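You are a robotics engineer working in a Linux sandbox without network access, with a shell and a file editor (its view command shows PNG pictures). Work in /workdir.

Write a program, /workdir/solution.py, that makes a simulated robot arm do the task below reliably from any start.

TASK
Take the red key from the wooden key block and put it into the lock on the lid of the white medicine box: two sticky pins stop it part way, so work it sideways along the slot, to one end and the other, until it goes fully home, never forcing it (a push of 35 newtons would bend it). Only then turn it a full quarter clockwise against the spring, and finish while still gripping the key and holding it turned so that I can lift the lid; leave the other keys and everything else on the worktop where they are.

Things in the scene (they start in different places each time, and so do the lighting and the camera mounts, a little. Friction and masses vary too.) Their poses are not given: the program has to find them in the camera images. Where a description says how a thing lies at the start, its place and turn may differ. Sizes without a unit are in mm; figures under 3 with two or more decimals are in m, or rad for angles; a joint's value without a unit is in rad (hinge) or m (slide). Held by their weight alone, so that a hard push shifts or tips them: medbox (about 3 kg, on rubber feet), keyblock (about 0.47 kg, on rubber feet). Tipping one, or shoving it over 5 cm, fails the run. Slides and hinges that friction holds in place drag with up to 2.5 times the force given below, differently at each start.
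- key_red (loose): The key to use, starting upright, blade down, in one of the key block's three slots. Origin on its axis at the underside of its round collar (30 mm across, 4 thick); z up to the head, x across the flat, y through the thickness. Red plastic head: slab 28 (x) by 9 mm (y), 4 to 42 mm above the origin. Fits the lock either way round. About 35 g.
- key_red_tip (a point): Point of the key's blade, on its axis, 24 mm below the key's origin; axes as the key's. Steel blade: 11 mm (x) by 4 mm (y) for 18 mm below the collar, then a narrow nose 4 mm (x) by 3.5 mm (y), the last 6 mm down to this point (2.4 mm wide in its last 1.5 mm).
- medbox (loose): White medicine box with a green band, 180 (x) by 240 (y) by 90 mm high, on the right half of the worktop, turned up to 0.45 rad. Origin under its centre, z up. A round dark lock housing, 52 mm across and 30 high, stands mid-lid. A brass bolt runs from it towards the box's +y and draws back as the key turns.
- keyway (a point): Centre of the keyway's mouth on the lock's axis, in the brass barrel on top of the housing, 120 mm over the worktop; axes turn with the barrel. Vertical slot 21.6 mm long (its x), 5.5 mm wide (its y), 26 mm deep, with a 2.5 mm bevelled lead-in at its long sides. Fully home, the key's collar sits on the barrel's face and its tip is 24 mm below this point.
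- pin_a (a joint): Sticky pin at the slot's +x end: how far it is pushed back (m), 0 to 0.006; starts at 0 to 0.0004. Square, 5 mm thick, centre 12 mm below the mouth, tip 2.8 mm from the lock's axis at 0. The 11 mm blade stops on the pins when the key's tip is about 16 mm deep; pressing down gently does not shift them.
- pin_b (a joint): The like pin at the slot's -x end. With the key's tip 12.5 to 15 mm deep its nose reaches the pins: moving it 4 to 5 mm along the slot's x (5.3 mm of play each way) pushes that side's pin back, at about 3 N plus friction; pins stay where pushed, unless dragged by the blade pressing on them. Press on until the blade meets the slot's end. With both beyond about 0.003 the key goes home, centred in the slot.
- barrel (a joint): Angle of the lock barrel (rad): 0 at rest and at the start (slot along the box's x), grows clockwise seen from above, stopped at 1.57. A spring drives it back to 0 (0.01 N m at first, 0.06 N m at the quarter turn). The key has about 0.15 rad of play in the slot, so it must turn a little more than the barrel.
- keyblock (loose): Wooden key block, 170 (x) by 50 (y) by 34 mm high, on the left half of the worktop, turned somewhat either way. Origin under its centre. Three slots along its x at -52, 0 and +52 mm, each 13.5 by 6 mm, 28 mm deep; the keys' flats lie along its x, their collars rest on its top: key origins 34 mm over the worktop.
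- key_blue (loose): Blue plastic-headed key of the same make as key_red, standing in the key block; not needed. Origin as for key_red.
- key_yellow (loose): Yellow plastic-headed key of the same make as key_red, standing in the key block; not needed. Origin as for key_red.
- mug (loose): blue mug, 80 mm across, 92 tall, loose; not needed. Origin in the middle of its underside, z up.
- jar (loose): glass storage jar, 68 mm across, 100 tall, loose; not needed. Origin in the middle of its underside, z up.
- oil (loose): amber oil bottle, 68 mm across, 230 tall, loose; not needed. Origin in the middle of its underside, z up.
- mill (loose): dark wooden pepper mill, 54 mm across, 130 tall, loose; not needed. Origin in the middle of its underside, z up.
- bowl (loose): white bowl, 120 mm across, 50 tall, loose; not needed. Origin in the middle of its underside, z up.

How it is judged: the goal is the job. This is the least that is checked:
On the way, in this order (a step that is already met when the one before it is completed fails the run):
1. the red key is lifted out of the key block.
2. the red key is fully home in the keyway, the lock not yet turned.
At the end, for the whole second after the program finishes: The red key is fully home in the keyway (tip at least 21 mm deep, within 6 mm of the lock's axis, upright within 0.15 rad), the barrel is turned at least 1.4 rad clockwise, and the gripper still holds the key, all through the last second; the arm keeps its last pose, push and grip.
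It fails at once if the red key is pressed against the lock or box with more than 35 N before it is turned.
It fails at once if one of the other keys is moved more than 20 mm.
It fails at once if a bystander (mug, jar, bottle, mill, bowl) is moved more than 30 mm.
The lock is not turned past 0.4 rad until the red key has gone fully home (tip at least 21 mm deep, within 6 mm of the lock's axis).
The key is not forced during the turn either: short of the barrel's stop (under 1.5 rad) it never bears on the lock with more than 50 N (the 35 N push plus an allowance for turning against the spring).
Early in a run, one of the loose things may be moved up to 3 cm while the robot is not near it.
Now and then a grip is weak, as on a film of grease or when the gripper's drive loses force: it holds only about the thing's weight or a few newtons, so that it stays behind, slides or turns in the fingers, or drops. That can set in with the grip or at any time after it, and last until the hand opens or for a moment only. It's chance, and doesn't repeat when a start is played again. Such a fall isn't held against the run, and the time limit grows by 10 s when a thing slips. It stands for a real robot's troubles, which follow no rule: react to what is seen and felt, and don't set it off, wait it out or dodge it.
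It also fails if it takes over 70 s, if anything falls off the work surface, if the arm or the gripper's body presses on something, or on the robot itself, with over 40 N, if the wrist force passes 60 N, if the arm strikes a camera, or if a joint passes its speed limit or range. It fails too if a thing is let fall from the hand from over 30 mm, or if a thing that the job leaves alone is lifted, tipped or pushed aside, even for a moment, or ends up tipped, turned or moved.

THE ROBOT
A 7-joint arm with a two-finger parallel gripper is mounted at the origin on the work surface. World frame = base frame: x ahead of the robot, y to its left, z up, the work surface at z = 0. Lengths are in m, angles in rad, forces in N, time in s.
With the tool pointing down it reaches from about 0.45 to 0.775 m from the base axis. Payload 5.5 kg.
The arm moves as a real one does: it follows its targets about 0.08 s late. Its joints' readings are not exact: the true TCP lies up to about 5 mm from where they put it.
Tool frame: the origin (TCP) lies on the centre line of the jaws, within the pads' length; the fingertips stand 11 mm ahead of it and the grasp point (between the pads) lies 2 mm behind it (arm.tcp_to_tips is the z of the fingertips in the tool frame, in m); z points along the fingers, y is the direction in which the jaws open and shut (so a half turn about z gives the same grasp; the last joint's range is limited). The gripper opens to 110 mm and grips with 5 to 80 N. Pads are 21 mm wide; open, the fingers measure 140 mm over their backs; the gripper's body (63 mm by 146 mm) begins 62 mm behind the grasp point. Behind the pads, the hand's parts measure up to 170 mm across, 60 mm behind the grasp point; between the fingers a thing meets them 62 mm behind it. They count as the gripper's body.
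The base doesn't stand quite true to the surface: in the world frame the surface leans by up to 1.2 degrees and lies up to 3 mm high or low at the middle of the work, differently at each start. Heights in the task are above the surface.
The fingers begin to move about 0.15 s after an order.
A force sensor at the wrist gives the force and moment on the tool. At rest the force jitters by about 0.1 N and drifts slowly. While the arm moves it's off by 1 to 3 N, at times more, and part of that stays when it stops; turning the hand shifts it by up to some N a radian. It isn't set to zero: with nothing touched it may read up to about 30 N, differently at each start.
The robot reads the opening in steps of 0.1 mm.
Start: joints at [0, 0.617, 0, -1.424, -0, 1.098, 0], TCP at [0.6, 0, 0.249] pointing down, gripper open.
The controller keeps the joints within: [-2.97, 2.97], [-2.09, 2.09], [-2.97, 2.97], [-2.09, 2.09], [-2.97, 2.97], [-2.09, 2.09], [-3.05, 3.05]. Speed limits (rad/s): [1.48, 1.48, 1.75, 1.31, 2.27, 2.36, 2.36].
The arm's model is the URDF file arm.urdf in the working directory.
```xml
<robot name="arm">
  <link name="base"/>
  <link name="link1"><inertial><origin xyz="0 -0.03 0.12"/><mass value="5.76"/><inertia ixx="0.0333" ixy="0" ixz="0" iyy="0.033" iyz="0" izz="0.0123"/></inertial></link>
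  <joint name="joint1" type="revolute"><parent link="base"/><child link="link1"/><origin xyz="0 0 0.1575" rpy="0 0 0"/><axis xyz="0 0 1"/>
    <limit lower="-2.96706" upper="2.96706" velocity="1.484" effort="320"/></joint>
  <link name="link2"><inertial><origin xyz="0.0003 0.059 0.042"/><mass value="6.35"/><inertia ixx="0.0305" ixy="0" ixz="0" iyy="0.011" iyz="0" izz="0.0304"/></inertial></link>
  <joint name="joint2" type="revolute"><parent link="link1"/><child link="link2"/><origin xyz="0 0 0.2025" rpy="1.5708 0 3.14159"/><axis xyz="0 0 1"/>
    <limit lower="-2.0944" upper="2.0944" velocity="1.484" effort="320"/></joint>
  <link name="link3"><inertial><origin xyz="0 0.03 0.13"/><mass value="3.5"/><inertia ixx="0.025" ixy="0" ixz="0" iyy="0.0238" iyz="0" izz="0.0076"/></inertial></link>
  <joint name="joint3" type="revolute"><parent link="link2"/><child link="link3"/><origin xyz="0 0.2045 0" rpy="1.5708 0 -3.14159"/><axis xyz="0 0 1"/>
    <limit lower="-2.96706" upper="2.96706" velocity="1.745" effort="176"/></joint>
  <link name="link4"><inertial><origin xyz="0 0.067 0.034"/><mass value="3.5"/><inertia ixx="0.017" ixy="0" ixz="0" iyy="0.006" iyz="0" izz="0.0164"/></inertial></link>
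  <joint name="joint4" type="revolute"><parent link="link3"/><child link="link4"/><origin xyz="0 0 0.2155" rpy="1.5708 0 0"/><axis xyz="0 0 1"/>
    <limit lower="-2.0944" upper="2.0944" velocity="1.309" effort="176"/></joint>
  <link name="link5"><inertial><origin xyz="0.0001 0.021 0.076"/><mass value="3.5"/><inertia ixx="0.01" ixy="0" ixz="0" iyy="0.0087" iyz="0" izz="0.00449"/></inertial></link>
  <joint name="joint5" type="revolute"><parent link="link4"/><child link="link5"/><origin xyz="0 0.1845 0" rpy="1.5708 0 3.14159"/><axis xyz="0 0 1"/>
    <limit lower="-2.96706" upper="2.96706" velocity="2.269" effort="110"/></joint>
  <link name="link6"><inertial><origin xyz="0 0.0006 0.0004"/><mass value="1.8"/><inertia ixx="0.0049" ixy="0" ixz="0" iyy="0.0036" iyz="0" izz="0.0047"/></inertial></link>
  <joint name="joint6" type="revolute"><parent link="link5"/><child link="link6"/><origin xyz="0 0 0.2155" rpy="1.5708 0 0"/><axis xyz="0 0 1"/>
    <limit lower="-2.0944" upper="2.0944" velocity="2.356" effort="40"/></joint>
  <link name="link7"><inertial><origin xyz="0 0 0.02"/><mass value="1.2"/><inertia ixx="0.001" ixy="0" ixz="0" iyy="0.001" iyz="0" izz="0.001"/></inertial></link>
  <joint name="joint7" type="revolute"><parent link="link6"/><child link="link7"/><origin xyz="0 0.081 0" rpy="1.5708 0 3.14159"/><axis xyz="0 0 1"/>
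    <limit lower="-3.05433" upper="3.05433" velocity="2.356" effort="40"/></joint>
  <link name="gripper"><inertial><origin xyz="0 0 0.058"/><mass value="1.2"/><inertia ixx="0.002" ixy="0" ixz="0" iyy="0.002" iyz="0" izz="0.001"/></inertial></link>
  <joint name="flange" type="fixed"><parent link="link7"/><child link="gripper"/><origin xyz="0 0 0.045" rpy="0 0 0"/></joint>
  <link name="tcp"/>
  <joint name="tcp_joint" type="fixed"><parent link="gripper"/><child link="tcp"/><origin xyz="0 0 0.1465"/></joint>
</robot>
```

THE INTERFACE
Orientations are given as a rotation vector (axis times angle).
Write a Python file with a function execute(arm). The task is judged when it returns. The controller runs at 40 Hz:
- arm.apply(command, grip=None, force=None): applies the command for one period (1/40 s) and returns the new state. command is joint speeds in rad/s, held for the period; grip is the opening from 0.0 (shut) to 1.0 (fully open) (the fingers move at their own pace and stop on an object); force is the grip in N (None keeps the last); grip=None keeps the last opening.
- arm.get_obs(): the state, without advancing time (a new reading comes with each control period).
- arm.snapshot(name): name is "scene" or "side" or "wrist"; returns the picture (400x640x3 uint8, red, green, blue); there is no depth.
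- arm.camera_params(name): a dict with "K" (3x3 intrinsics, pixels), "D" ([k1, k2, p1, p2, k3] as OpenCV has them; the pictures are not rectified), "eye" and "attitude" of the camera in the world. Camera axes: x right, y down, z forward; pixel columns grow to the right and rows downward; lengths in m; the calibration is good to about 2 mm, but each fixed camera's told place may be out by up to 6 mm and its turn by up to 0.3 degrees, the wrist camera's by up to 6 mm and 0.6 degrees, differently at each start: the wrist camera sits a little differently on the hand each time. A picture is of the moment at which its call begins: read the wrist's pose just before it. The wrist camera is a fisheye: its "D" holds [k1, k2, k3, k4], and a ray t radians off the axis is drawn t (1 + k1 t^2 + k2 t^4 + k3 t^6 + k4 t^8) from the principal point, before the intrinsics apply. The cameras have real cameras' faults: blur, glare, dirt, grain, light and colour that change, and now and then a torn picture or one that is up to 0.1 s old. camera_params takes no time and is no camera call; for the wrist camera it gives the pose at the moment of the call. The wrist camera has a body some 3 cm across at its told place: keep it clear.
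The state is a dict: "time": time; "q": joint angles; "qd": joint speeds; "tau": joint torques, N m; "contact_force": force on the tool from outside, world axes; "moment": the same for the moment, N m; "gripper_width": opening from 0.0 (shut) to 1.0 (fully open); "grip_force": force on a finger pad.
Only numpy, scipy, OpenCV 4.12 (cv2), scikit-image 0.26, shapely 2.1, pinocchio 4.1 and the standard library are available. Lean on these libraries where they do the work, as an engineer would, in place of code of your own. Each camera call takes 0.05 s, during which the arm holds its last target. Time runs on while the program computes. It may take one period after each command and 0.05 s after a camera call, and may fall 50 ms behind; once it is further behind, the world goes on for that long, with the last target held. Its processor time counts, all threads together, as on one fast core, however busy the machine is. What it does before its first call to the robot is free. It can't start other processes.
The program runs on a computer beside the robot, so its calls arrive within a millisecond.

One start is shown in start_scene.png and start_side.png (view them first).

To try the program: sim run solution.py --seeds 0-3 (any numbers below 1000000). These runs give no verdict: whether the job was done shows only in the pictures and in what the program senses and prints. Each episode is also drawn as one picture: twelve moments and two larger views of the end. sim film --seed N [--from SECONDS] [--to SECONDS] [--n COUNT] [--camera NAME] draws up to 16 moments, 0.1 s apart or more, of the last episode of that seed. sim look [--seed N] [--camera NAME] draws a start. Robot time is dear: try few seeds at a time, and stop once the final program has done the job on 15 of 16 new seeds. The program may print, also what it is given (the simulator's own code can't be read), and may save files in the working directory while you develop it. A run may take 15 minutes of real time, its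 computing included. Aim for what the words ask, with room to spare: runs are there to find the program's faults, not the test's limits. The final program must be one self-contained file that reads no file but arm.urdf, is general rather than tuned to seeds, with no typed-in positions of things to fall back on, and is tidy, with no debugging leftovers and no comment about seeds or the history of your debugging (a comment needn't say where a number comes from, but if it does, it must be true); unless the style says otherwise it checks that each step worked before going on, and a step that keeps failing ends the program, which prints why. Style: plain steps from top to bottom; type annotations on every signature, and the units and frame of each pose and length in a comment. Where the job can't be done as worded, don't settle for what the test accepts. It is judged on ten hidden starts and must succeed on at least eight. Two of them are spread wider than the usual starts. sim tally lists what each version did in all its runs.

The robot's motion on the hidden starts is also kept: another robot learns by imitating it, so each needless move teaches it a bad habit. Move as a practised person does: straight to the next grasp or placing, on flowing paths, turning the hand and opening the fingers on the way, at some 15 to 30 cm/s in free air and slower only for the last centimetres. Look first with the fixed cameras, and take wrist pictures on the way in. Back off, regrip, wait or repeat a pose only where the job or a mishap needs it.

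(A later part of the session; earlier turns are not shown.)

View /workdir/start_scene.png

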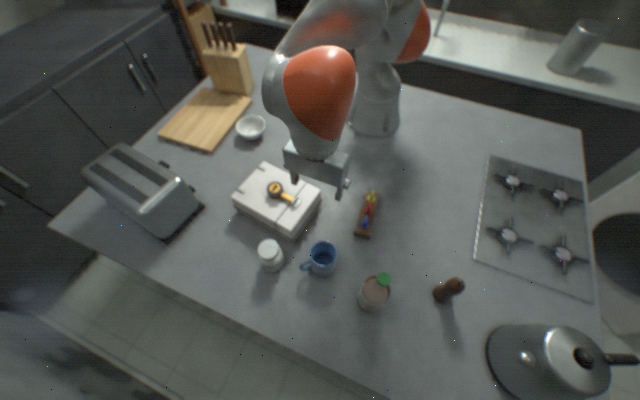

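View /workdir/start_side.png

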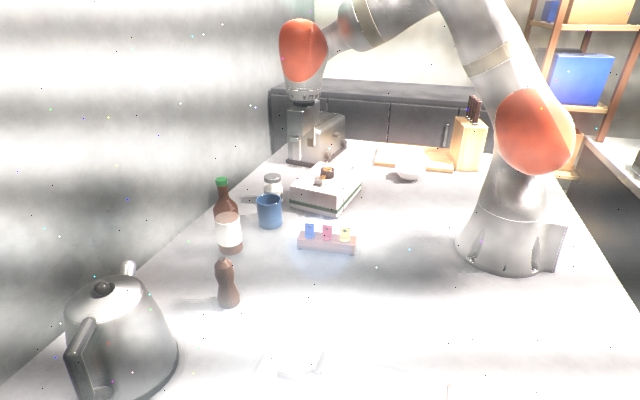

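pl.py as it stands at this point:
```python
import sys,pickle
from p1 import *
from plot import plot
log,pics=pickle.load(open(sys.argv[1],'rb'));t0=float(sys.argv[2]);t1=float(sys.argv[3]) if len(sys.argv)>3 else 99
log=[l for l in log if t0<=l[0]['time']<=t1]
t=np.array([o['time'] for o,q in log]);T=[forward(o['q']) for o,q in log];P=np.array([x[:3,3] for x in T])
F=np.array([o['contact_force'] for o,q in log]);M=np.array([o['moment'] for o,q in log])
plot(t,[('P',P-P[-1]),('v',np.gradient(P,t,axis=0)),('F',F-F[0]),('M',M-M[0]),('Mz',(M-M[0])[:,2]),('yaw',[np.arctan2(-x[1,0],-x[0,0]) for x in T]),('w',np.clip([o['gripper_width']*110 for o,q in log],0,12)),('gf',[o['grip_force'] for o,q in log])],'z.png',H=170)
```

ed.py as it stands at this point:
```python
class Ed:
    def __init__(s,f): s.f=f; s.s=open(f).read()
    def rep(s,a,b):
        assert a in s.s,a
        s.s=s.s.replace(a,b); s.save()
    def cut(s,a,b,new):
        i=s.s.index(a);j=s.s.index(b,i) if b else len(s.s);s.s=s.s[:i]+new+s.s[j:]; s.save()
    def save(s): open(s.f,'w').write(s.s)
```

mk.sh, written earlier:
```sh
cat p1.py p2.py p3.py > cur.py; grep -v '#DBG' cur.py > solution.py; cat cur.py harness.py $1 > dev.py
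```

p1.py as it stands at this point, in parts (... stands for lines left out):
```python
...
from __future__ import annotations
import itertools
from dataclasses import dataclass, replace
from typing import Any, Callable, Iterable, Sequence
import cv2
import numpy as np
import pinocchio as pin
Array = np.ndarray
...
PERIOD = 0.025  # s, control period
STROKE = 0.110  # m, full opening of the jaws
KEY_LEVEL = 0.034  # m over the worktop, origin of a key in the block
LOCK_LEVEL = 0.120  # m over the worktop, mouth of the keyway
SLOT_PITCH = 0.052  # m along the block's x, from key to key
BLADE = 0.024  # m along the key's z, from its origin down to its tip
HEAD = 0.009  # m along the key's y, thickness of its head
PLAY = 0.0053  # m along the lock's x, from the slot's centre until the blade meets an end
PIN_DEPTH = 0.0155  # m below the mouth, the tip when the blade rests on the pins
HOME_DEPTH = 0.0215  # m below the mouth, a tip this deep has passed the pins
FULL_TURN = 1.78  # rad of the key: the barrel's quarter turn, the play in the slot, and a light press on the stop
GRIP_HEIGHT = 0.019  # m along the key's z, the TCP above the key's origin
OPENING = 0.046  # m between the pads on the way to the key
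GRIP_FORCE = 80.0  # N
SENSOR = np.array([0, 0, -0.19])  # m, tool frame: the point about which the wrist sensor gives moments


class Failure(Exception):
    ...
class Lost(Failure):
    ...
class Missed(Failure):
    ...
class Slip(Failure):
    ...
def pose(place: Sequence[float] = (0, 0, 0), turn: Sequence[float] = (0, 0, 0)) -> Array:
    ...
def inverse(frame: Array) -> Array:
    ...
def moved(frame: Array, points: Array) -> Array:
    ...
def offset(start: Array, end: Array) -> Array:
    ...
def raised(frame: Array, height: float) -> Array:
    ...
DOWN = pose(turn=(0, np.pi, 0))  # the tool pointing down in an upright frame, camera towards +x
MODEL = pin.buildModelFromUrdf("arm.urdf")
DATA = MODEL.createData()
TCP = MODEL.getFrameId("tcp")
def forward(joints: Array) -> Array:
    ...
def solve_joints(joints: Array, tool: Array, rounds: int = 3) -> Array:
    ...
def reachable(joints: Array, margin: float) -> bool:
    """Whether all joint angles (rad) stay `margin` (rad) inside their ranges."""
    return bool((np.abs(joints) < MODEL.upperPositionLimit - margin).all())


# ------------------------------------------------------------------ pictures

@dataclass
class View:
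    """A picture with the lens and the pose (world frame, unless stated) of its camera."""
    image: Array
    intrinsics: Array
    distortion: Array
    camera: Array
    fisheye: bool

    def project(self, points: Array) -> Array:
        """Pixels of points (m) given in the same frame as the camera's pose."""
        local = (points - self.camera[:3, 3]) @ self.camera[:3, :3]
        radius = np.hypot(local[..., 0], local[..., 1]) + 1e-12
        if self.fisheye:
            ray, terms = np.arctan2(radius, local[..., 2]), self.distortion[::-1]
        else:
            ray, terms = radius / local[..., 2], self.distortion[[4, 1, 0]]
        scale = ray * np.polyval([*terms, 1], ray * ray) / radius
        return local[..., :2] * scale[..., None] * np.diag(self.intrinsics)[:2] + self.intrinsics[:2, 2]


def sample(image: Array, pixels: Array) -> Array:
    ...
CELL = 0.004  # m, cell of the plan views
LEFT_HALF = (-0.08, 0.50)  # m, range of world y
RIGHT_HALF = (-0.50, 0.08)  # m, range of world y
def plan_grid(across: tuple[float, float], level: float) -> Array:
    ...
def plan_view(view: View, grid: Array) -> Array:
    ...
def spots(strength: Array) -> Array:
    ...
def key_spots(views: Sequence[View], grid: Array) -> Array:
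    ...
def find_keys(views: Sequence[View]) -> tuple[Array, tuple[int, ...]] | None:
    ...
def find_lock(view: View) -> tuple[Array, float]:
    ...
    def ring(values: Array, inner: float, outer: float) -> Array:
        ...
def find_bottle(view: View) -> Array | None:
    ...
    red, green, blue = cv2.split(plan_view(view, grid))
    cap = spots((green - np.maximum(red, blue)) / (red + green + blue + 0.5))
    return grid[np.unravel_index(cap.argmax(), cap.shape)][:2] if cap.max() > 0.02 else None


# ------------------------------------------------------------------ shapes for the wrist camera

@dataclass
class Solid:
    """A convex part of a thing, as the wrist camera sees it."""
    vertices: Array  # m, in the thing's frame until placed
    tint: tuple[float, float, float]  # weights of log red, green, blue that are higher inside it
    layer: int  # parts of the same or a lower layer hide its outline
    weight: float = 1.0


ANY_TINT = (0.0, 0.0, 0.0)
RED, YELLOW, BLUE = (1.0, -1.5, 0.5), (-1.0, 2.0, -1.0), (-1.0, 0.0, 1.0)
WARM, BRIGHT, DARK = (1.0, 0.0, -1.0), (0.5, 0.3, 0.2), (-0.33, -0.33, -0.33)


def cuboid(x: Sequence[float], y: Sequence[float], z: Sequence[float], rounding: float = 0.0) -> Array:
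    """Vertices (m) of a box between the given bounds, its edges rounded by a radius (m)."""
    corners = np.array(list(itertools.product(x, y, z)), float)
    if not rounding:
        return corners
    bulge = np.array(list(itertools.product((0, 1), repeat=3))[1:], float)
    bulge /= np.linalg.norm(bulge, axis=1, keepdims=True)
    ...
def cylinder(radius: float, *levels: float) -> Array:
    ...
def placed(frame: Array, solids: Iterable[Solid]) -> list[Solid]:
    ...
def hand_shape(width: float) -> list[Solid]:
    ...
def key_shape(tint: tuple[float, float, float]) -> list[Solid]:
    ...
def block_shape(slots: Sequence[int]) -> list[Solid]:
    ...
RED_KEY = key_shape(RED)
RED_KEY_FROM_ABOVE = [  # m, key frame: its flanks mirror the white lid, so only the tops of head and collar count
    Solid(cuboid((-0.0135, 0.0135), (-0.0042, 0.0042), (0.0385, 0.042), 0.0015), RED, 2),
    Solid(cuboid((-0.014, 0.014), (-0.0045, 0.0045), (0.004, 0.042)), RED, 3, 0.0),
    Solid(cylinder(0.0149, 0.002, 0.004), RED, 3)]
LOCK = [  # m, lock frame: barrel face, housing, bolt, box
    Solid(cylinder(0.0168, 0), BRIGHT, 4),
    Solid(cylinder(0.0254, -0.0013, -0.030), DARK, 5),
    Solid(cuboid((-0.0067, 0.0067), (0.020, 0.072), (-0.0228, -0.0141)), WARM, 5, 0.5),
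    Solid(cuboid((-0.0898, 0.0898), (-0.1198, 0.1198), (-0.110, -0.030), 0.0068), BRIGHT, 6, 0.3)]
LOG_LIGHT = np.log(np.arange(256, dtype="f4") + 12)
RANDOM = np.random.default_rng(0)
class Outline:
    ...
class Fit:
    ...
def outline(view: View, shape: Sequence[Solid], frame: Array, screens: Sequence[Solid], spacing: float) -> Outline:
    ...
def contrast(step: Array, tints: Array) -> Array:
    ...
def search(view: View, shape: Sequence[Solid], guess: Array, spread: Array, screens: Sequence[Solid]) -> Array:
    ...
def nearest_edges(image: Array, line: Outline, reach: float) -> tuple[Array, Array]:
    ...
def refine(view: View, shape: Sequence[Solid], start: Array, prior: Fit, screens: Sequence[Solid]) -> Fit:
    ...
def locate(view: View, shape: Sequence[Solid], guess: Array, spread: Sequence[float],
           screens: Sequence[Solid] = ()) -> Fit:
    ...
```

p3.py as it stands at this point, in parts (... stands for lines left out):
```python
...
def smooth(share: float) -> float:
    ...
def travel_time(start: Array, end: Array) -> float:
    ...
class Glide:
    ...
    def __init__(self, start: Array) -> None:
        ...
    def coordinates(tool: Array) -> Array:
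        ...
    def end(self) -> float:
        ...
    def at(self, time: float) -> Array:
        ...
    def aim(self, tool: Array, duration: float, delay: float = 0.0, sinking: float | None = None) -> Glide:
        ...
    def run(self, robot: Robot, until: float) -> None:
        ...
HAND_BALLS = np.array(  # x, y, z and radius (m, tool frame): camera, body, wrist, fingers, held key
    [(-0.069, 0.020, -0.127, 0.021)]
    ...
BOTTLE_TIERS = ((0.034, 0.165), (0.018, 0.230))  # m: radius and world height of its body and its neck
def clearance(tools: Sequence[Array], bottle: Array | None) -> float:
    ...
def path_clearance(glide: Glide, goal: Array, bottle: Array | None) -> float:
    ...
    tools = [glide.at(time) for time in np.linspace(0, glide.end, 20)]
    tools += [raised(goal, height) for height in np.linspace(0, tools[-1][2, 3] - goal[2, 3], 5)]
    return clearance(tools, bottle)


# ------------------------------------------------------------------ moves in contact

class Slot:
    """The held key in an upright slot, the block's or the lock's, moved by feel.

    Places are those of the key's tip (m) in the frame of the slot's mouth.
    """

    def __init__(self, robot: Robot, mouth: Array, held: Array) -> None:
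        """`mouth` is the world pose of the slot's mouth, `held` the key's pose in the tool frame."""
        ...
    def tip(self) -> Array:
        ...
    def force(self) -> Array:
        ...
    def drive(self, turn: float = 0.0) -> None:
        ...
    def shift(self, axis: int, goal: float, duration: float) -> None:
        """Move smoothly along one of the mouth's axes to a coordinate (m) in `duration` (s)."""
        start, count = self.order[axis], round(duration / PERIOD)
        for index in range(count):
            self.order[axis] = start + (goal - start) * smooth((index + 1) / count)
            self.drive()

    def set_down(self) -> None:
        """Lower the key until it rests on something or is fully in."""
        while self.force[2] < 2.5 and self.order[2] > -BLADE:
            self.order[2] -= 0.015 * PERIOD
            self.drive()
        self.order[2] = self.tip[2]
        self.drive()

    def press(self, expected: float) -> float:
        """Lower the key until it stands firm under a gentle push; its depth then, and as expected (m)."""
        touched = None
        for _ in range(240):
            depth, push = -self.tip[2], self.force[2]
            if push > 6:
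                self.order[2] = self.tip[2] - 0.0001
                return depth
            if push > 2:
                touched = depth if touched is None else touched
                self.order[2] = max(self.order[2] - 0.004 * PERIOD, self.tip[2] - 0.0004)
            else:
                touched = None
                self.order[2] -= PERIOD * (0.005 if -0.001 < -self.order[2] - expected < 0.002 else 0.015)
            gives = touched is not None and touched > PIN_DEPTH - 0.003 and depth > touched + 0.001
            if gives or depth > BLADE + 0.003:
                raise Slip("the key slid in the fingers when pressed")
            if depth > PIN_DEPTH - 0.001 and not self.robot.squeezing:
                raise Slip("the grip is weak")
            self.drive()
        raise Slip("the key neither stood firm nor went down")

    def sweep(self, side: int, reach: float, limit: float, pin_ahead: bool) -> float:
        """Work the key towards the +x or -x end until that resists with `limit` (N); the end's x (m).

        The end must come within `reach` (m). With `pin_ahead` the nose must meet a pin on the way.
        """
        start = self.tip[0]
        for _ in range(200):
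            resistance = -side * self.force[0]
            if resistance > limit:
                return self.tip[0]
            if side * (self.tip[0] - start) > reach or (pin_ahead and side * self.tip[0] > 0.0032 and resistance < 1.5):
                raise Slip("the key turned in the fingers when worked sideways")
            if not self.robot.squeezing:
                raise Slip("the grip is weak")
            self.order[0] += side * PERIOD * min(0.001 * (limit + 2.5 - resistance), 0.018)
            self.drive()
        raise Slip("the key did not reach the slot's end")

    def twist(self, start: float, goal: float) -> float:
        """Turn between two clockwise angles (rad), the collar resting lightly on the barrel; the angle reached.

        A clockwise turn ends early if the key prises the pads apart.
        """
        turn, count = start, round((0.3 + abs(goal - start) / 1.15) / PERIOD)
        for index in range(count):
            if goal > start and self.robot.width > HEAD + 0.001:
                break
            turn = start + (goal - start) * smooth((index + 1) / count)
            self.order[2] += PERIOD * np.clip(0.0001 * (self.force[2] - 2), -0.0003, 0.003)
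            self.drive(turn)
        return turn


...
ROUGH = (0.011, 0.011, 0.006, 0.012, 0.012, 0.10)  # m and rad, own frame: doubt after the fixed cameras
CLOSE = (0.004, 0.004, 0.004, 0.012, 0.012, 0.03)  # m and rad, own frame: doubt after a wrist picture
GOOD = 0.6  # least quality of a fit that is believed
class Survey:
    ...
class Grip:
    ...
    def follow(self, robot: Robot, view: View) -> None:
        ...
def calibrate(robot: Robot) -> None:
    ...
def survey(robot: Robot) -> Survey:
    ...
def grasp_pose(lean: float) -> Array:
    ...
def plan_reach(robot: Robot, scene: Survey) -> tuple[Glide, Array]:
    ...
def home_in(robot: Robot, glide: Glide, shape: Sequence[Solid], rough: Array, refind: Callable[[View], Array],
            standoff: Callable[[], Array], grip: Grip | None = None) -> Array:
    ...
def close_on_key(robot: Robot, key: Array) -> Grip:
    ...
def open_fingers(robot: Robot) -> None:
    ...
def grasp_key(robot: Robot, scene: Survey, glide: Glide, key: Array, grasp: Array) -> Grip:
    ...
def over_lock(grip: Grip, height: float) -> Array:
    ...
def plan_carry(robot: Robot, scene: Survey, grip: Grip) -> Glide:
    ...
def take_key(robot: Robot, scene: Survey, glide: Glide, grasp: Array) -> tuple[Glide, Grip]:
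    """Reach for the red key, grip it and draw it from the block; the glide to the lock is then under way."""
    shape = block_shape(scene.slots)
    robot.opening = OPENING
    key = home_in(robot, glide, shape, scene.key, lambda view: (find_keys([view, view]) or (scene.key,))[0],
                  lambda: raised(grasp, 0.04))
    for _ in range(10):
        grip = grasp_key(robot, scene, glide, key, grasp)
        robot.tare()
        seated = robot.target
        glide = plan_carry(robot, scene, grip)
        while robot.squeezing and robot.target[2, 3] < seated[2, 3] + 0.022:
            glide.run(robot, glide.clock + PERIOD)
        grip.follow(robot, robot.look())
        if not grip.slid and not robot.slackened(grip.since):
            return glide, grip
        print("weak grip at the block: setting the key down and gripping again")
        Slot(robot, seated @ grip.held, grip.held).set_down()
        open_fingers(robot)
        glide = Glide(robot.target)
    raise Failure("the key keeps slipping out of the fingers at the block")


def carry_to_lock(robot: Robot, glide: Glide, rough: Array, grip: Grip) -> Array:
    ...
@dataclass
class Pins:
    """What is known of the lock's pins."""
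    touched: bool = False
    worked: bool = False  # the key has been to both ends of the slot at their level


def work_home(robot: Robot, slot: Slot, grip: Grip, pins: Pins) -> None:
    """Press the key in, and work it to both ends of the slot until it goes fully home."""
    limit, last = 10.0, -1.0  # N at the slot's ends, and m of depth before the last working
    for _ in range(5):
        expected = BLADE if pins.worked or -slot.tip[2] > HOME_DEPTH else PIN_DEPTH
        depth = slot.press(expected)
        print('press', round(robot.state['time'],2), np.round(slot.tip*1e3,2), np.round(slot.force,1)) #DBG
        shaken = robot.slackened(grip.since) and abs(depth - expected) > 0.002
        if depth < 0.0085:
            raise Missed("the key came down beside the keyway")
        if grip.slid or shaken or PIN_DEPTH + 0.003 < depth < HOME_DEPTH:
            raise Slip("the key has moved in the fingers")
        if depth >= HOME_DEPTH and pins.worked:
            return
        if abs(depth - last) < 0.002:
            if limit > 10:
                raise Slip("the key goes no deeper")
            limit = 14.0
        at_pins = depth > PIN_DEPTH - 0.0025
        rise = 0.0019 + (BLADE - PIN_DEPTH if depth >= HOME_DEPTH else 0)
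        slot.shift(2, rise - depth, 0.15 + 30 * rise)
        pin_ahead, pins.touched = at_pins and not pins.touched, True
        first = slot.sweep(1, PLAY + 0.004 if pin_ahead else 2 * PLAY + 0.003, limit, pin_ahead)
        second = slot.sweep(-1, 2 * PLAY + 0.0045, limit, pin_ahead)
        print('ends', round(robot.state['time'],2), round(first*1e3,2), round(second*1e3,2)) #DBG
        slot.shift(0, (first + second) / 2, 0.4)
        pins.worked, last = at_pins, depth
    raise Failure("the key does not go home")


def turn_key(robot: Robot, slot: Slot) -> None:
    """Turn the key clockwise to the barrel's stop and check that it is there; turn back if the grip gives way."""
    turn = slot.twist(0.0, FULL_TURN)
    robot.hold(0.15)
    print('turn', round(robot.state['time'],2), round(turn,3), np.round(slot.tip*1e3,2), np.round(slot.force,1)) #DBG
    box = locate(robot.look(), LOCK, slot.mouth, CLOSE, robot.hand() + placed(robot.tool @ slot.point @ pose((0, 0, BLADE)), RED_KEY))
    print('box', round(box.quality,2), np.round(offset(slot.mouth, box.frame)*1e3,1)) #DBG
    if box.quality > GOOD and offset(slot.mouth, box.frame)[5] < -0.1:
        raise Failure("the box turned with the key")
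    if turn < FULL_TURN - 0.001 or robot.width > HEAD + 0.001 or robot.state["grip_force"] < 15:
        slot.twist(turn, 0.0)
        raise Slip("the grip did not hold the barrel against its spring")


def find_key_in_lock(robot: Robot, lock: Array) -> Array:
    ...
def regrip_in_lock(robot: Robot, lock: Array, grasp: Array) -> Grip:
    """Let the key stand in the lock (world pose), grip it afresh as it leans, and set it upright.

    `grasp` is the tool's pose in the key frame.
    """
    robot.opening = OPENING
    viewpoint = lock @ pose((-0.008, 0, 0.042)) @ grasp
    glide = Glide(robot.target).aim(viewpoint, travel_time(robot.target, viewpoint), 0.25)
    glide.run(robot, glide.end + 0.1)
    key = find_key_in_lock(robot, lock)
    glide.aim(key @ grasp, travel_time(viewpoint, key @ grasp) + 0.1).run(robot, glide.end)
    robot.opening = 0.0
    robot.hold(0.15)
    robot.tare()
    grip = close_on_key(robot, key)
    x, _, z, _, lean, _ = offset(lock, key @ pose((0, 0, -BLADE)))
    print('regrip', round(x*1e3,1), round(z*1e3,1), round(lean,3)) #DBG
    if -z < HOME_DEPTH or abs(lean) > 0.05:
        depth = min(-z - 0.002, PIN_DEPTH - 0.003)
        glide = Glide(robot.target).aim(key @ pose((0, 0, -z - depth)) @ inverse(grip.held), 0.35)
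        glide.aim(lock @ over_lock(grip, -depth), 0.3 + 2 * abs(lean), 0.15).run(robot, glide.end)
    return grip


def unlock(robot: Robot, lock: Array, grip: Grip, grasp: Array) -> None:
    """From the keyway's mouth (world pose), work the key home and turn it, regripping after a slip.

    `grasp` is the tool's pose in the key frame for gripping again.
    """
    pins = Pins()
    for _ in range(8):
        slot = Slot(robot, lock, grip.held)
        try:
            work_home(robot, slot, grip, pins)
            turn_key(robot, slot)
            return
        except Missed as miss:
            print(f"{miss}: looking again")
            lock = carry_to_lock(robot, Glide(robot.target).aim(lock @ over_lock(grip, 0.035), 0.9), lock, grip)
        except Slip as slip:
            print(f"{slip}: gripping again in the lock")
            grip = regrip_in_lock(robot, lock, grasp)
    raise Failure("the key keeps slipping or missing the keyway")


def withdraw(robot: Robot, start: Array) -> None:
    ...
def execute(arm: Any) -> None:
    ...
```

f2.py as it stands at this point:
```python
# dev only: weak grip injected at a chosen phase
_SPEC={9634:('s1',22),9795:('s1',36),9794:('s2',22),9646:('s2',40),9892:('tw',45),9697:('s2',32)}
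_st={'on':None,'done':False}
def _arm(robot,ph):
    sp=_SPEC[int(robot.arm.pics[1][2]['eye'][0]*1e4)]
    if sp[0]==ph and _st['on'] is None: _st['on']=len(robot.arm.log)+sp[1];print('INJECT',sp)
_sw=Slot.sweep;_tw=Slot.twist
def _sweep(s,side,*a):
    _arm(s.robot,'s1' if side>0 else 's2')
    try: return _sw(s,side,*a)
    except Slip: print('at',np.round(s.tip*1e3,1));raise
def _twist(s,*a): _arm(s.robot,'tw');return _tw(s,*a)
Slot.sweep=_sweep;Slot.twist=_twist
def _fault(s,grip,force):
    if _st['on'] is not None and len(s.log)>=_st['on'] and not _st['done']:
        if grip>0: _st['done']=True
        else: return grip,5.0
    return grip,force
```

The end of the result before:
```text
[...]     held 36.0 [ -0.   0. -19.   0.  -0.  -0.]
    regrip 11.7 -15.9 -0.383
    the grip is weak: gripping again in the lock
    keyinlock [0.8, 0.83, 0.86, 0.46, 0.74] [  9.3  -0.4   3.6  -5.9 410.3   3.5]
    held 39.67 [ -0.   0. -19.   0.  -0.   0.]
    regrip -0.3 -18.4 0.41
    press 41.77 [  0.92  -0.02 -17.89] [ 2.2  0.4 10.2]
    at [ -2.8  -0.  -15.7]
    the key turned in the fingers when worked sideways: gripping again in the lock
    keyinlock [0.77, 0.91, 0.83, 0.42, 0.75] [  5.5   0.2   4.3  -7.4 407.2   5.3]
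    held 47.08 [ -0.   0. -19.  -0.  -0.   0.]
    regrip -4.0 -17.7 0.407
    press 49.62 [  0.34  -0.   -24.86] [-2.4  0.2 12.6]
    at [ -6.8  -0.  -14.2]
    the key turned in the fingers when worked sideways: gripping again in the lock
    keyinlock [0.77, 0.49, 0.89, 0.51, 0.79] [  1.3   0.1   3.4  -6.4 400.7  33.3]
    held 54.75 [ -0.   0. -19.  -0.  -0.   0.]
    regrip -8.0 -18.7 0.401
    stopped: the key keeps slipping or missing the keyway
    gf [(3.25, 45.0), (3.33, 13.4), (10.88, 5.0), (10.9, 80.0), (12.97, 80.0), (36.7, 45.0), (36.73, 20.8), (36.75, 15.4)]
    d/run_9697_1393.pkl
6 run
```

```bash
cd /workdir; python3 pl.py d/run_9697_1393.pkl 7.5 24; sim tally | tail -5; python3 - <<'E'
from cur import *
import pickle,glob
np.set_printoptions(precision=1,suppress=True,linewidth=220)
for f in sorted(glob.glob('d/run_*')):
    log=pickle.load(open(f,'rb'))[0];L=[o for o,q in log]
    P=np.array([forward(o['q'])[:3,3] for o in L]);M=np.array([o['moment'] for o in L])
    i=next((i for i in range(len(L)) if L[i]['time']>5 and P[i,1]<0 and np.ptp(P[i:i+6,2])<.003 and P[i,2]<.156),None)
    if i is None: continue
    R=forward(L[i]['q'])[:3,:3];f_=((M-M[i-3])@R[:,1])/.227
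    print(f[6:15],np.abs(f_[i+16:i+150:4]))
E
```

View /workdir/z.png

```text
version 4, dev.py: 4 runs, on seeds 2-5; peak wrist force 60 N, highest fall 1 mm, largest shift of a thing to be left alone 0 mm
version 5, dev.py: 8 runs, on seeds 3-10; peak wrist force 14 N, highest fall 0 mm, largest shift of a thing to be left alone 0 mm
version 6, dev.py: 4 runs, on seeds 0-3; peak wrist force 12 N, highest fall 60 mm, largest shift of a thing to be left alone 0 mm
version 7, dev.py: 6 runs, on seeds 0-5; peak wrist force 18 N, highest fall 2 mm, largest shift of a thing to be left alone 0 mm
The program as it stands hasn't run.
10021_166 [ 0.   0.   0.4  0.9  0.   0.1  0.   3.1  3.1  3.1  3.1  4.5 10.3  6.2  0.   0.   0.   0.   0.   3.9  4.1  4.1  4.1  4.1  5.8 10.6 10.9  0.5  0.   0.2  0.   0.   0.   0. ]
9495_1355 [0.  0.  0.  0.  0.  0.1 0.  0.  0.1 0.1 0.  0.1 0.1 0.1 0.1 0.1 0.2 0.1 0.1 0.1 0.1 0.1 0.2 0.1 0.  0.  0.  0.  0.2 1.3 0.6 0.1 0.1 4.5]
9634_1565 [0.  0.  0.  1.  0.7 0.  0.1 3.1 3.1 3.1 3.1 3.1 3.8 0.  0.  0.1 0.1 0.  0.1 0.1 0.1 0.  0.  0.4 0.9 1.7 2.6 3.2 3.6 3.5 3.5 3.6 3.5 3.5]
9646_1519 [ 0.   0.   0.   0.   1.2  0.   0.   0.   5.   5.2  5.2  5.3  5.3  5.3  8.5 10.8  1.5  0.   0.   0.   0.   0.   3.5  3.5  3.5  3.4  3.4  0.   0.   0.1  0.   0.   0.   0. ]
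9697_1393 [ 0.2  0.2  0.1  0.1  0.1  1.   0.2  0.1  0.   3.8  3.8  3.8  3.8  3.8  9.  10.9  0.9  0.2  0.2  0.1  0.1  0.1  4.7  4.4  4.6  0.1  0.2  0.1  0.1  0.1  0.   0.   0.   0.1]
9770_1574 [ 0.   0.9  0.   0.1  0.   3.2  5.4  5.3  5.4  5.4  5.4  8.2 11.7  3.8  0.   0.   0.   0.   0.1  3.2  3.2  3.2  3.2  3.2  9.5 11.5  3.4  0.   0.1  0.   0.   0.1  0.1  0. ]
9778_1646 [ 0.1  0.1  0.1  1.9  0.1  0.1  0.1  2.8  2.8  2.8  2.8  7.  11.5  3.2  0.   0.   0.   0.   0.   5.1  5.1  5.1  5.1  5.1  5.1  9.  10.4  5.4  0.1  0.1  0.   0.   0.   0. ]
9794_1604 [ 0.   0.   0.   0.   0.   0.   0.   0.7  0.5  0.   0.   4.1  4.6  4.6  4.6  4.6  5.1 10.3  9.   0.1  0.   0.   0.   0.   0.1  0.   0.   0.1  0.1  0.   0.1  0.1  0.   0.1]
9795_1456 [ 0.   0.   0.   0.   0.6  0.7  0.   0.1  2.4  4.2  4.2  4.2  4.2  5.3 10.6  6.3  0.1  0.   0.   0.   0.1  0.1  0.1  0.2  0.1  0.   0.   0.   0.4  0.9  1.4  2.   2.4  2.6]
9818_1791 [ 0.1  0.1  0.   0.   0.   0.7  0.4  0.   0.   4.1  4.1  4.1  4.1  4.1  7.3 11.5  3.4  0.   0.   0.   0.   0.1  4.5  4.5  4.5  4.5  4.5  6.1 10.9 11.1  0.7  0.1  0.2  0.1]
9892_1849 [ 0.1  1.2  0.1  0.   0.   4.   4.   4.   4.   4.   8.1 11.8  3.5  0.   0.1  0.1  0.   0.   3.5  3.4  3.5  3.5  3.5  9.1 11.8  6.9  0.1  0.1  0.1  0.   0.   0.   0.   0. ]
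```

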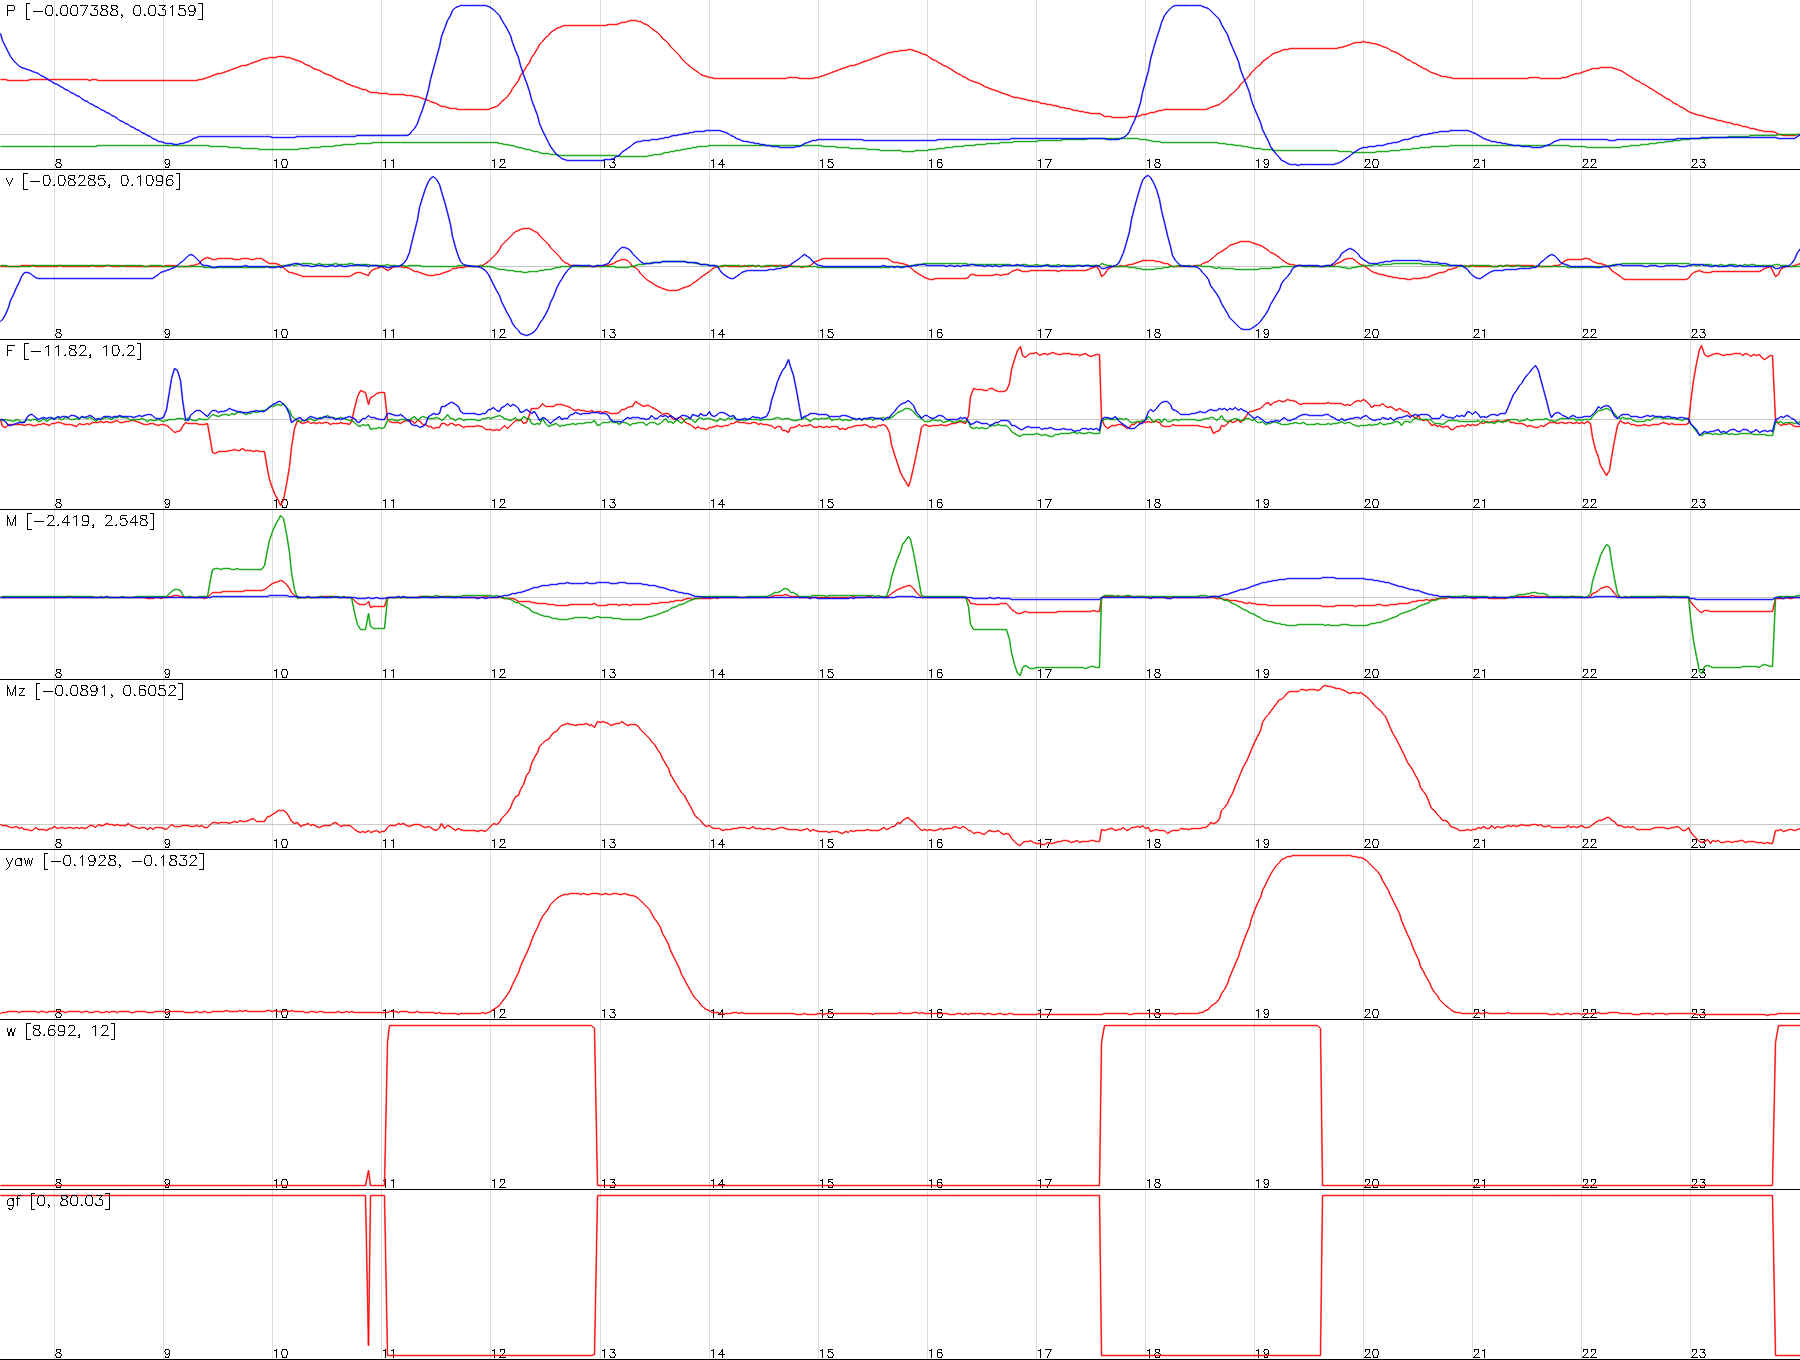

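```bash
cd /workdir; python3 - <<'E'
from ed import Ed
e=Ed('p3.py')
e.cut("@dataclass\nclass Pins","def work_home","")
e.rep('''class Slot:
''','''@dataclass
class Pins:
    """What has been felt of the lock's pins."""
    low: float = -0.0008  # m along the lock's x: the tip is free of the pins from here ...
    high: float = 0.0008  # ... to here
    touched: bool = False
    worked: bool = False  # the key has been to both ends of the slot at their level

    @property
    def rest(self) -> float:
        """Depth (m) to which the tip can sink midway between the pins."""
        return BLADE if self.high - self.low > 0.007 else PIN_DEPTH


class Slot:
''')
e.cut("    def set_down","    def press(",'''    def set_down(self, depth: float) -> None:
        """Lower the key until it rests on something or its tip is at `depth` (m)."""
        while self.force[2] < 2.5 and self.order[2] > -depth:
            self.order[2] -= 0.012 * PERIOD
            self.drive()
        self.order[2] = max(self.order[2], self.tip[2] - 0.001 * (self.force[2] < 2.5))
        self.drive()

''')
e.rep("        self.order[2] = max(self.order[2], self.tip[2] - 0.001 * (self.force[2] < 2.5))\n        self.drive()\n","        if self.force[2] >= 2.5:\n            self.order[2] = self.tip[2]\n            self.drive()\n")
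e.cut("    def sweep(","    def twist(",'''    def sweep(self, side: int, limit: float, pins: Pins, pin_ahead: bool) -> float:
        """Work the key along x to the slot's end on one side (1 or -1); the tip's x (m) there.

        The end resists with `limit` (N), or clearly more than the pin that is being pushed, so that
        the box stays where it is. With `pin_ahead` the nose must meet a pin on the way.
        """
        start, loaded, dragging = self.tip[0], None, False
        for _ in range(200):
            resistance = -side * self.force[0]
            x = self.tip[0] - side * FLEX * max(resistance, 0)
            if not self.robot.squeezing:
                raise Slip("the grip is weak")
            if resistance < 1.5:
                loaded = None
                if side * (x - start) > 2 * PLAY + 0.004 or (pin_ahead and side * x > 0.003):
                    raise Slip("the key turned in the fingers when worked sideways")
            else:
                loaded = x if loaded is None else loaded
                if -self.tip[2] > PIN_DEPTH - 0.004:
                    pins.low, pins.high = min(pins.low, x), max(pins.high, x)
                if resistance > limit or side * (x - loaded) > PLAY + 0.001:
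                    return x
                if not dragging and side * (x - loaded) > 0.0025:
                    dragging, limit = True, min(limit, resistance + 2)
            self.order[0] += side * PERIOD * (min(0.0012 * (limit + 2 - resistance), 0.018))
            self.drive()
        raise Slip("the key did not reach the slot's end")

''')
e.rep("(min(0.0012 * (limit + 2 - resistance), 0.018))","min(0.0012 * (limit + 2 - resistance), 0.018)")
e.rep("grip.held).set_down()","grip.held).set_down(BLADE)")
e.cut("def work_home","def turn_key",'''def work_home(robot: Robot, slot: Slot, grip: Grip, pins: Pins) -> None:
    """Press the key in, and work it to both ends of the slot until it goes fully home."""
    limit, last = 8.3, 0.0  # N at the slot's ends, and m: the tip's depth before the last working
    for _ in range(5):
        expected = BLADE if -slot.tip[2] > HOME_DEPTH else pins.rest
        depth = slot.press(expected)
        print('press', round(robot.state['time'],2), np.round(slot.tip*1e3,2), np.round(slot.force,1)) #DBG
        if depth < 0.0085:
            raise Missed("the key came down beside the keyway")
        home = depth > HOME_DEPTH or (pins.worked and 0 < last < depth - 0.007)
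        shaken = robot.slackened(grip.since) and abs(depth - expected) > 0.002
        if grip.slid or shaken or (depth > PIN_DEPTH + 0.003 and not home):
            raise Slip("the key has moved in the fingers")
        if home and pins.worked:
            return
        if abs(depth - last) < 0.002:
            if limit > 10:
                raise Slip("the key goes no deeper")
            limit = 11.0
        at_pins = depth > PIN_DEPTH - 0.003
        rise = 0.0019 + (BLADE - PIN_DEPTH if home else 0)  # m, until the nose is level with the pins
        slot.shift(2, rise - depth, 0.15 + 30 * rise)
        pin_ahead, pins.touched = at_pins and not pins.touched, True
        try:
            ends = [slot.sweep(side, limit, pins, pin_ahead) for side in (1, -1)]
        except Slip:
            slot.shift(0, (pins.low + pins.high) / 2, 0.4)  # where it stands best when let go
            raise
        print('ends', round(robot.state['time'],2), np.round(np.array(ends)*1e3,2)) #DBG
        slot.shift(0, sum(ends) / 2, 0.4)
        pins.worked, last = at_pins, depth
    raise Failure("the key does not go home")


''')
e.rep('''    robot.hold(0.15)
    robot.tare()
    grip = close''','''    grip = close''')
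e.rep('''gripping again in the lock")
''','''gripping again in the lock")
            slot.set_down(pins.rest)
''')
e=Ed('p1.py');e.rep("GRIP_HEIGHT = ","FLEX = 0.00006  # m per N, by which hand and key give at the tip under a sideways force\nGRIP_HEIGHT = ")
E
sed -i "s/_SPEC=.*/_SPEC={9634:('s1',14),9795:('s1',34),9794:('s2',22),9646:('s2',46),9892:('s2',29),9697:('s2',35)}/; s/except Slip: print('at',np.round(s.tip\*1e3,1))/except Slip: print('at',np.round(s.tip*1e3,1),a[1])/" f2.py
sh mk.sh f2.py; sim run dev.py --seeds 0-5 | grep -v "slide\|drawn\|plan 1\|look \|lock 0"
```

```text
seed 0: ran (19.32 s)
  peaks (forces smoothed over 0.04 s; joint_speed as a share of its limit): {'wrist_N': 8.36, 'joint_speed': 0.76}
  printed:
    held 3.35 [  0.   -0.  -19.    0.    0.3  -0. ]
    press 8.45 [  0.03  -0.   -16.17] [-0.9 -0.2  7.3]
    INJECT ('s1', 14)
    at [  3.   -0.  -14.4] Pins(low=-0.0008, high=np.float64(0.002546662235040302), touched=True, worked=False)
    the grip is weak: gripping again in the lock
    keyinlock [0.87, 0.87, 0.88, 0.9, 0.68] [  0.1   0.2   6.9   4.3  -0.2 -40.3]
    held 11.5 [  0.  -0. -19.   0.  -0.  -0.]
    regrip 0.6 -15.5 -0.0
    press 12.45 [  0.05   0.01 -15.85] [-1.  -0.2  7.2]
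    ends 14.72 [ 5.79 -4.78]
    press 15.97 [  0.5    0.   -24.05] [-1.3 -0.3  8.4]
    turn 17.98 1.78 [  0.08  -0.46 -23.91] [-1.5 -7.3  3.2]
    box 0.86 [ 0.  -0.2 -0.2 -1.5 -1.5  0.9]
    done: the key is home and held against the barrel's stop
    gf [(9.03, 5.0), (9.57, 80.0)]
    d/run_9634_1565.pkl
seed 1: ran (20.07 s)
  peaks (forces smoothed over 0.04 s; joint_speed as a share of its limit): {'wrist_N': 9.53, 'joint_speed': 0.81}
  printed:
    held 3.12 [ -0.1   0.  -18.8   0.   -3.6  -0. ]
    press 7.95 [  0.04  -0.02 -15.25] [-0.7  0.5  6.5]
    INJECT ('s1', 34)
    at [  5.7  -0.  -13.5] Pins(low=-0.0008, high=np.float64(0.0051354128992349745), touched=True, worked=False)
    the grip is weak: gripping again in the lock
    keyinlock [0.91, 0.91, 0.9, 0.61, 0.91] [  7.7   0.7   7.  -25.8 372.7   5.3]
    held 11.82 [  0.   0. -19.   0.   0.   0.]
    regrip -1.1 -15.4 0.373
    press 13.32 [  0.04  -0.04 -14.97] [-0.9  0.3  6.3]
    ends 15.57 [ 5.43 -5.14]
    press 16.73 [  0.19  -0.02 -22.97] [-1.   0.8 11.6]
    turn 18.73 1.78 [  0.02  -0.29 -22.72] [-1.3 -2.8  1.7]
    box 0.87 [-0.1 -0.1  0.7 -8.2 -3.9  2.5]
    done: the key is home and held against the barrel's stop
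    gf [(9.03, 5.0), (9.65, 80.0)]
    d/run_9795_1456.pkl
seed 2: ran (20.7 s)
  peaks (forces smoothed over 0.04 s; joint_speed as a share of its limit): {'wrist_N': 10.98, 'joint_speed': 0.76}
  printed:
    held 2.95 [ -0.1   0.  -18.9  -0.   -3.2  -0. ]
    press 8.3 [  0.03  -0.02 -16.07] [-0.6  0.1  6.2]
    INJECT ('s2', 22)
    at [ -0.5  -0.  -14.2] Pins(low=-0.0008, high=np.float64(0.005076500508029994), touched=True, worked=False)
    the grip is weak: gripping again in the lock
    keyinlock [0.86, 0.88, 0.79, 0.88, 0.25] [  -2.8    1.5    6.1 -114.1 -334.2    0.6]
    held 12.62 [ -0.   0. -19.   0.   0.  -0.]
    regrip 5.1 -16.6 -0.334
    press 14.05 [  0.04  -0.02 -14.94] [-0.9  0.1  6.3]
    ends 16.25 [ 5.39 -4.99]
    press 17.35 [  0.19  -0.01 -22.44] [-0.7  0.   6. ]
    turn 19.35 1.78 [  0.19   0.03 -22.26] [-0.5  2.1  1.9]
    box 0.87 [-0.1  0.2 -0.1  1.8  1.7 -0.8]
    done: the key is home and held against the barrel's stop
    gf [(9.95, 5.0), (10.5, 80.0)]
    d/run_9794_1604.pkl
seed 3: ran (21.0 s)
  peaks (forces smoothed over 0.04 s; joint_speed as a share of its limit): {'wrist_N': 17.23, 'joint_speed': 0.76}
  printed:
    held 3.27 [  0.1   0.  -18.6   0.   -2.3  -0. ]
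    press 8.45 [  0.03  -0.01 -15.16] [-0.9  0.3  6.4]
    INJECT ('s2', 46)
    at [ -5.1  -0.  -13.2] Pins(low=np.float64(-0.004701573635973326), high=np.float64(0.005387485399310473), touched=True, worked=False)
    the grip is weak: gripping again in the lock
    keyinlock [0.94, 0.94, 0.91, 0.89, 0.71] [  0.4  -0.5  -0.1 -20.   14.6   2.5]
    held 14.1 [ -0.   0. -19.   0.   0.  -0.]
    regrip 0.5 -24.0 0.0
    press 14.22 [  0.49  -0.   -24.12] [-1.5  0.3  8.7]
    ends 16.35 [ 5.07 -5.52]
    press 17.65 [ -0.23  -0.02 -24.09] [-0.8  0.   6.2]
    turn 19.65 1.78 [  0.17   0.06 -24.01] [ 0.9 -0.5  2. ]
    box 0.85 [-0.1  0.  -0.2  0.6  2.3 -0.6]
    done: the key is home and held against the barrel's stop
    gf [(10.8, 5.0), (12.12, 80.0)]
    d/run_9646_1519.pkl
seed 4: ran (21.7 s)
  peaks (forces smoothed over 0.04 s; joint_speed as a share of its limit): {'wrist_N': 9.24, 'joint_speed': 0.76}
  printed:
    held 2.75 [  0.1   0.  -19.2  -0.   -8.3   0. ]
    weak grip at the block: setting the key down and gripping again
    held 4.42 [ -0.3  -0.  -19.7  -0.   -8.3   0. ]
    press 9.22 [  0.04   0.   -15.78] [-0.6  0.   6.3]
    INJECT ('s2', 29)
    at [ -2.3  -0.  -13.8] Pins(low=np.float64(-0.001824797651389085), high=np.float64(0.005163722115363081), touched=True, worked=False)
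    the grip is weak: gripping again in the lock
    keyinlock [0.88, 0.88, 0.61, 0.88, 0.55] [  -3.4    0.6    5.7  -53.5 -329.6    3.8]
    held 13.72 [  0.   0. -19.   0.  -0.   0.]
    regrip 4.4 -17.0 -0.33
    press 15.35 [  0.08  -0.02 -15.61] [-0.8 -0.1  6.1]
    ends 17.27 [ 4.64 -5.69]
    press 18.35 [ -0.54  -0.   -22.7 ] [-1.  -0.1  7.7]
    turn 20.35 1.78 [  0.     0.46 -22.45] [1.6 3.3 2.2]
    box 0.84 [-0.4  0.3 -0.4  1.9  4.9 -1.3]
    done: the key is home and held against the barrel's stop
    gf [(2.92, 45.0), (3.0, 8.1), (11.03, 5.0), (11.6, 80.0), (13.72, 80.0)]
    d/run_9892_1849.pkl
seed 5: ran (19.37 s)
  peaks (forces smoothed over 0.04 s; joint_speed as a share of its limit): {'wrist_N': 9.14, 'joint_speed': 0.76}
  printed:
    held 3.08 [  1.    0.  -18.    0.   -3.5  -0. ]
    press 7.75 [  0.    -0.01 -14.82] [-0.8 -0.1  6.3]
    INJECT ('s2', 35)
    at [ -3.2  -0.  -12.8] Pins(low=np.float64(-0.0026229270153678673), high=np.float64(0.0053037259250400415), touched=True, worked=False)
    the grip is weak: gripping again in the lock
    keyinlock [0.85, 0.85, 0.56, 0.86, 0.73] [ 0.9  0.2 -1.1 -8.6  1.   7.9]
    held 12.4 [ -0.   0. -19.   0.  -0.   0.]
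    regrip 1.2 -24.0 0.0
    press 12.53 [  1.21  -0.01 -24.16] [-1.5 -0.3  8.6]
    ends 14.72 [ 5.27 -5.28]
    press 16.02 [ -0.     0.   -24.12] [-1.  -0.3  6.5]
    turn 18.02 1.78 [  0.01  -0.17 -24.06] [ 0.4 -3.   2.3]
    box 0.79 [-0.2 -0.1 -0.  -6.5  1.7  0.4]
    done: the key is home and held against the barrel's stop
    gf [(9.72, 5.0), (10.45, 80.0)]
    d/run_9697_1393.pkl
6 run
```

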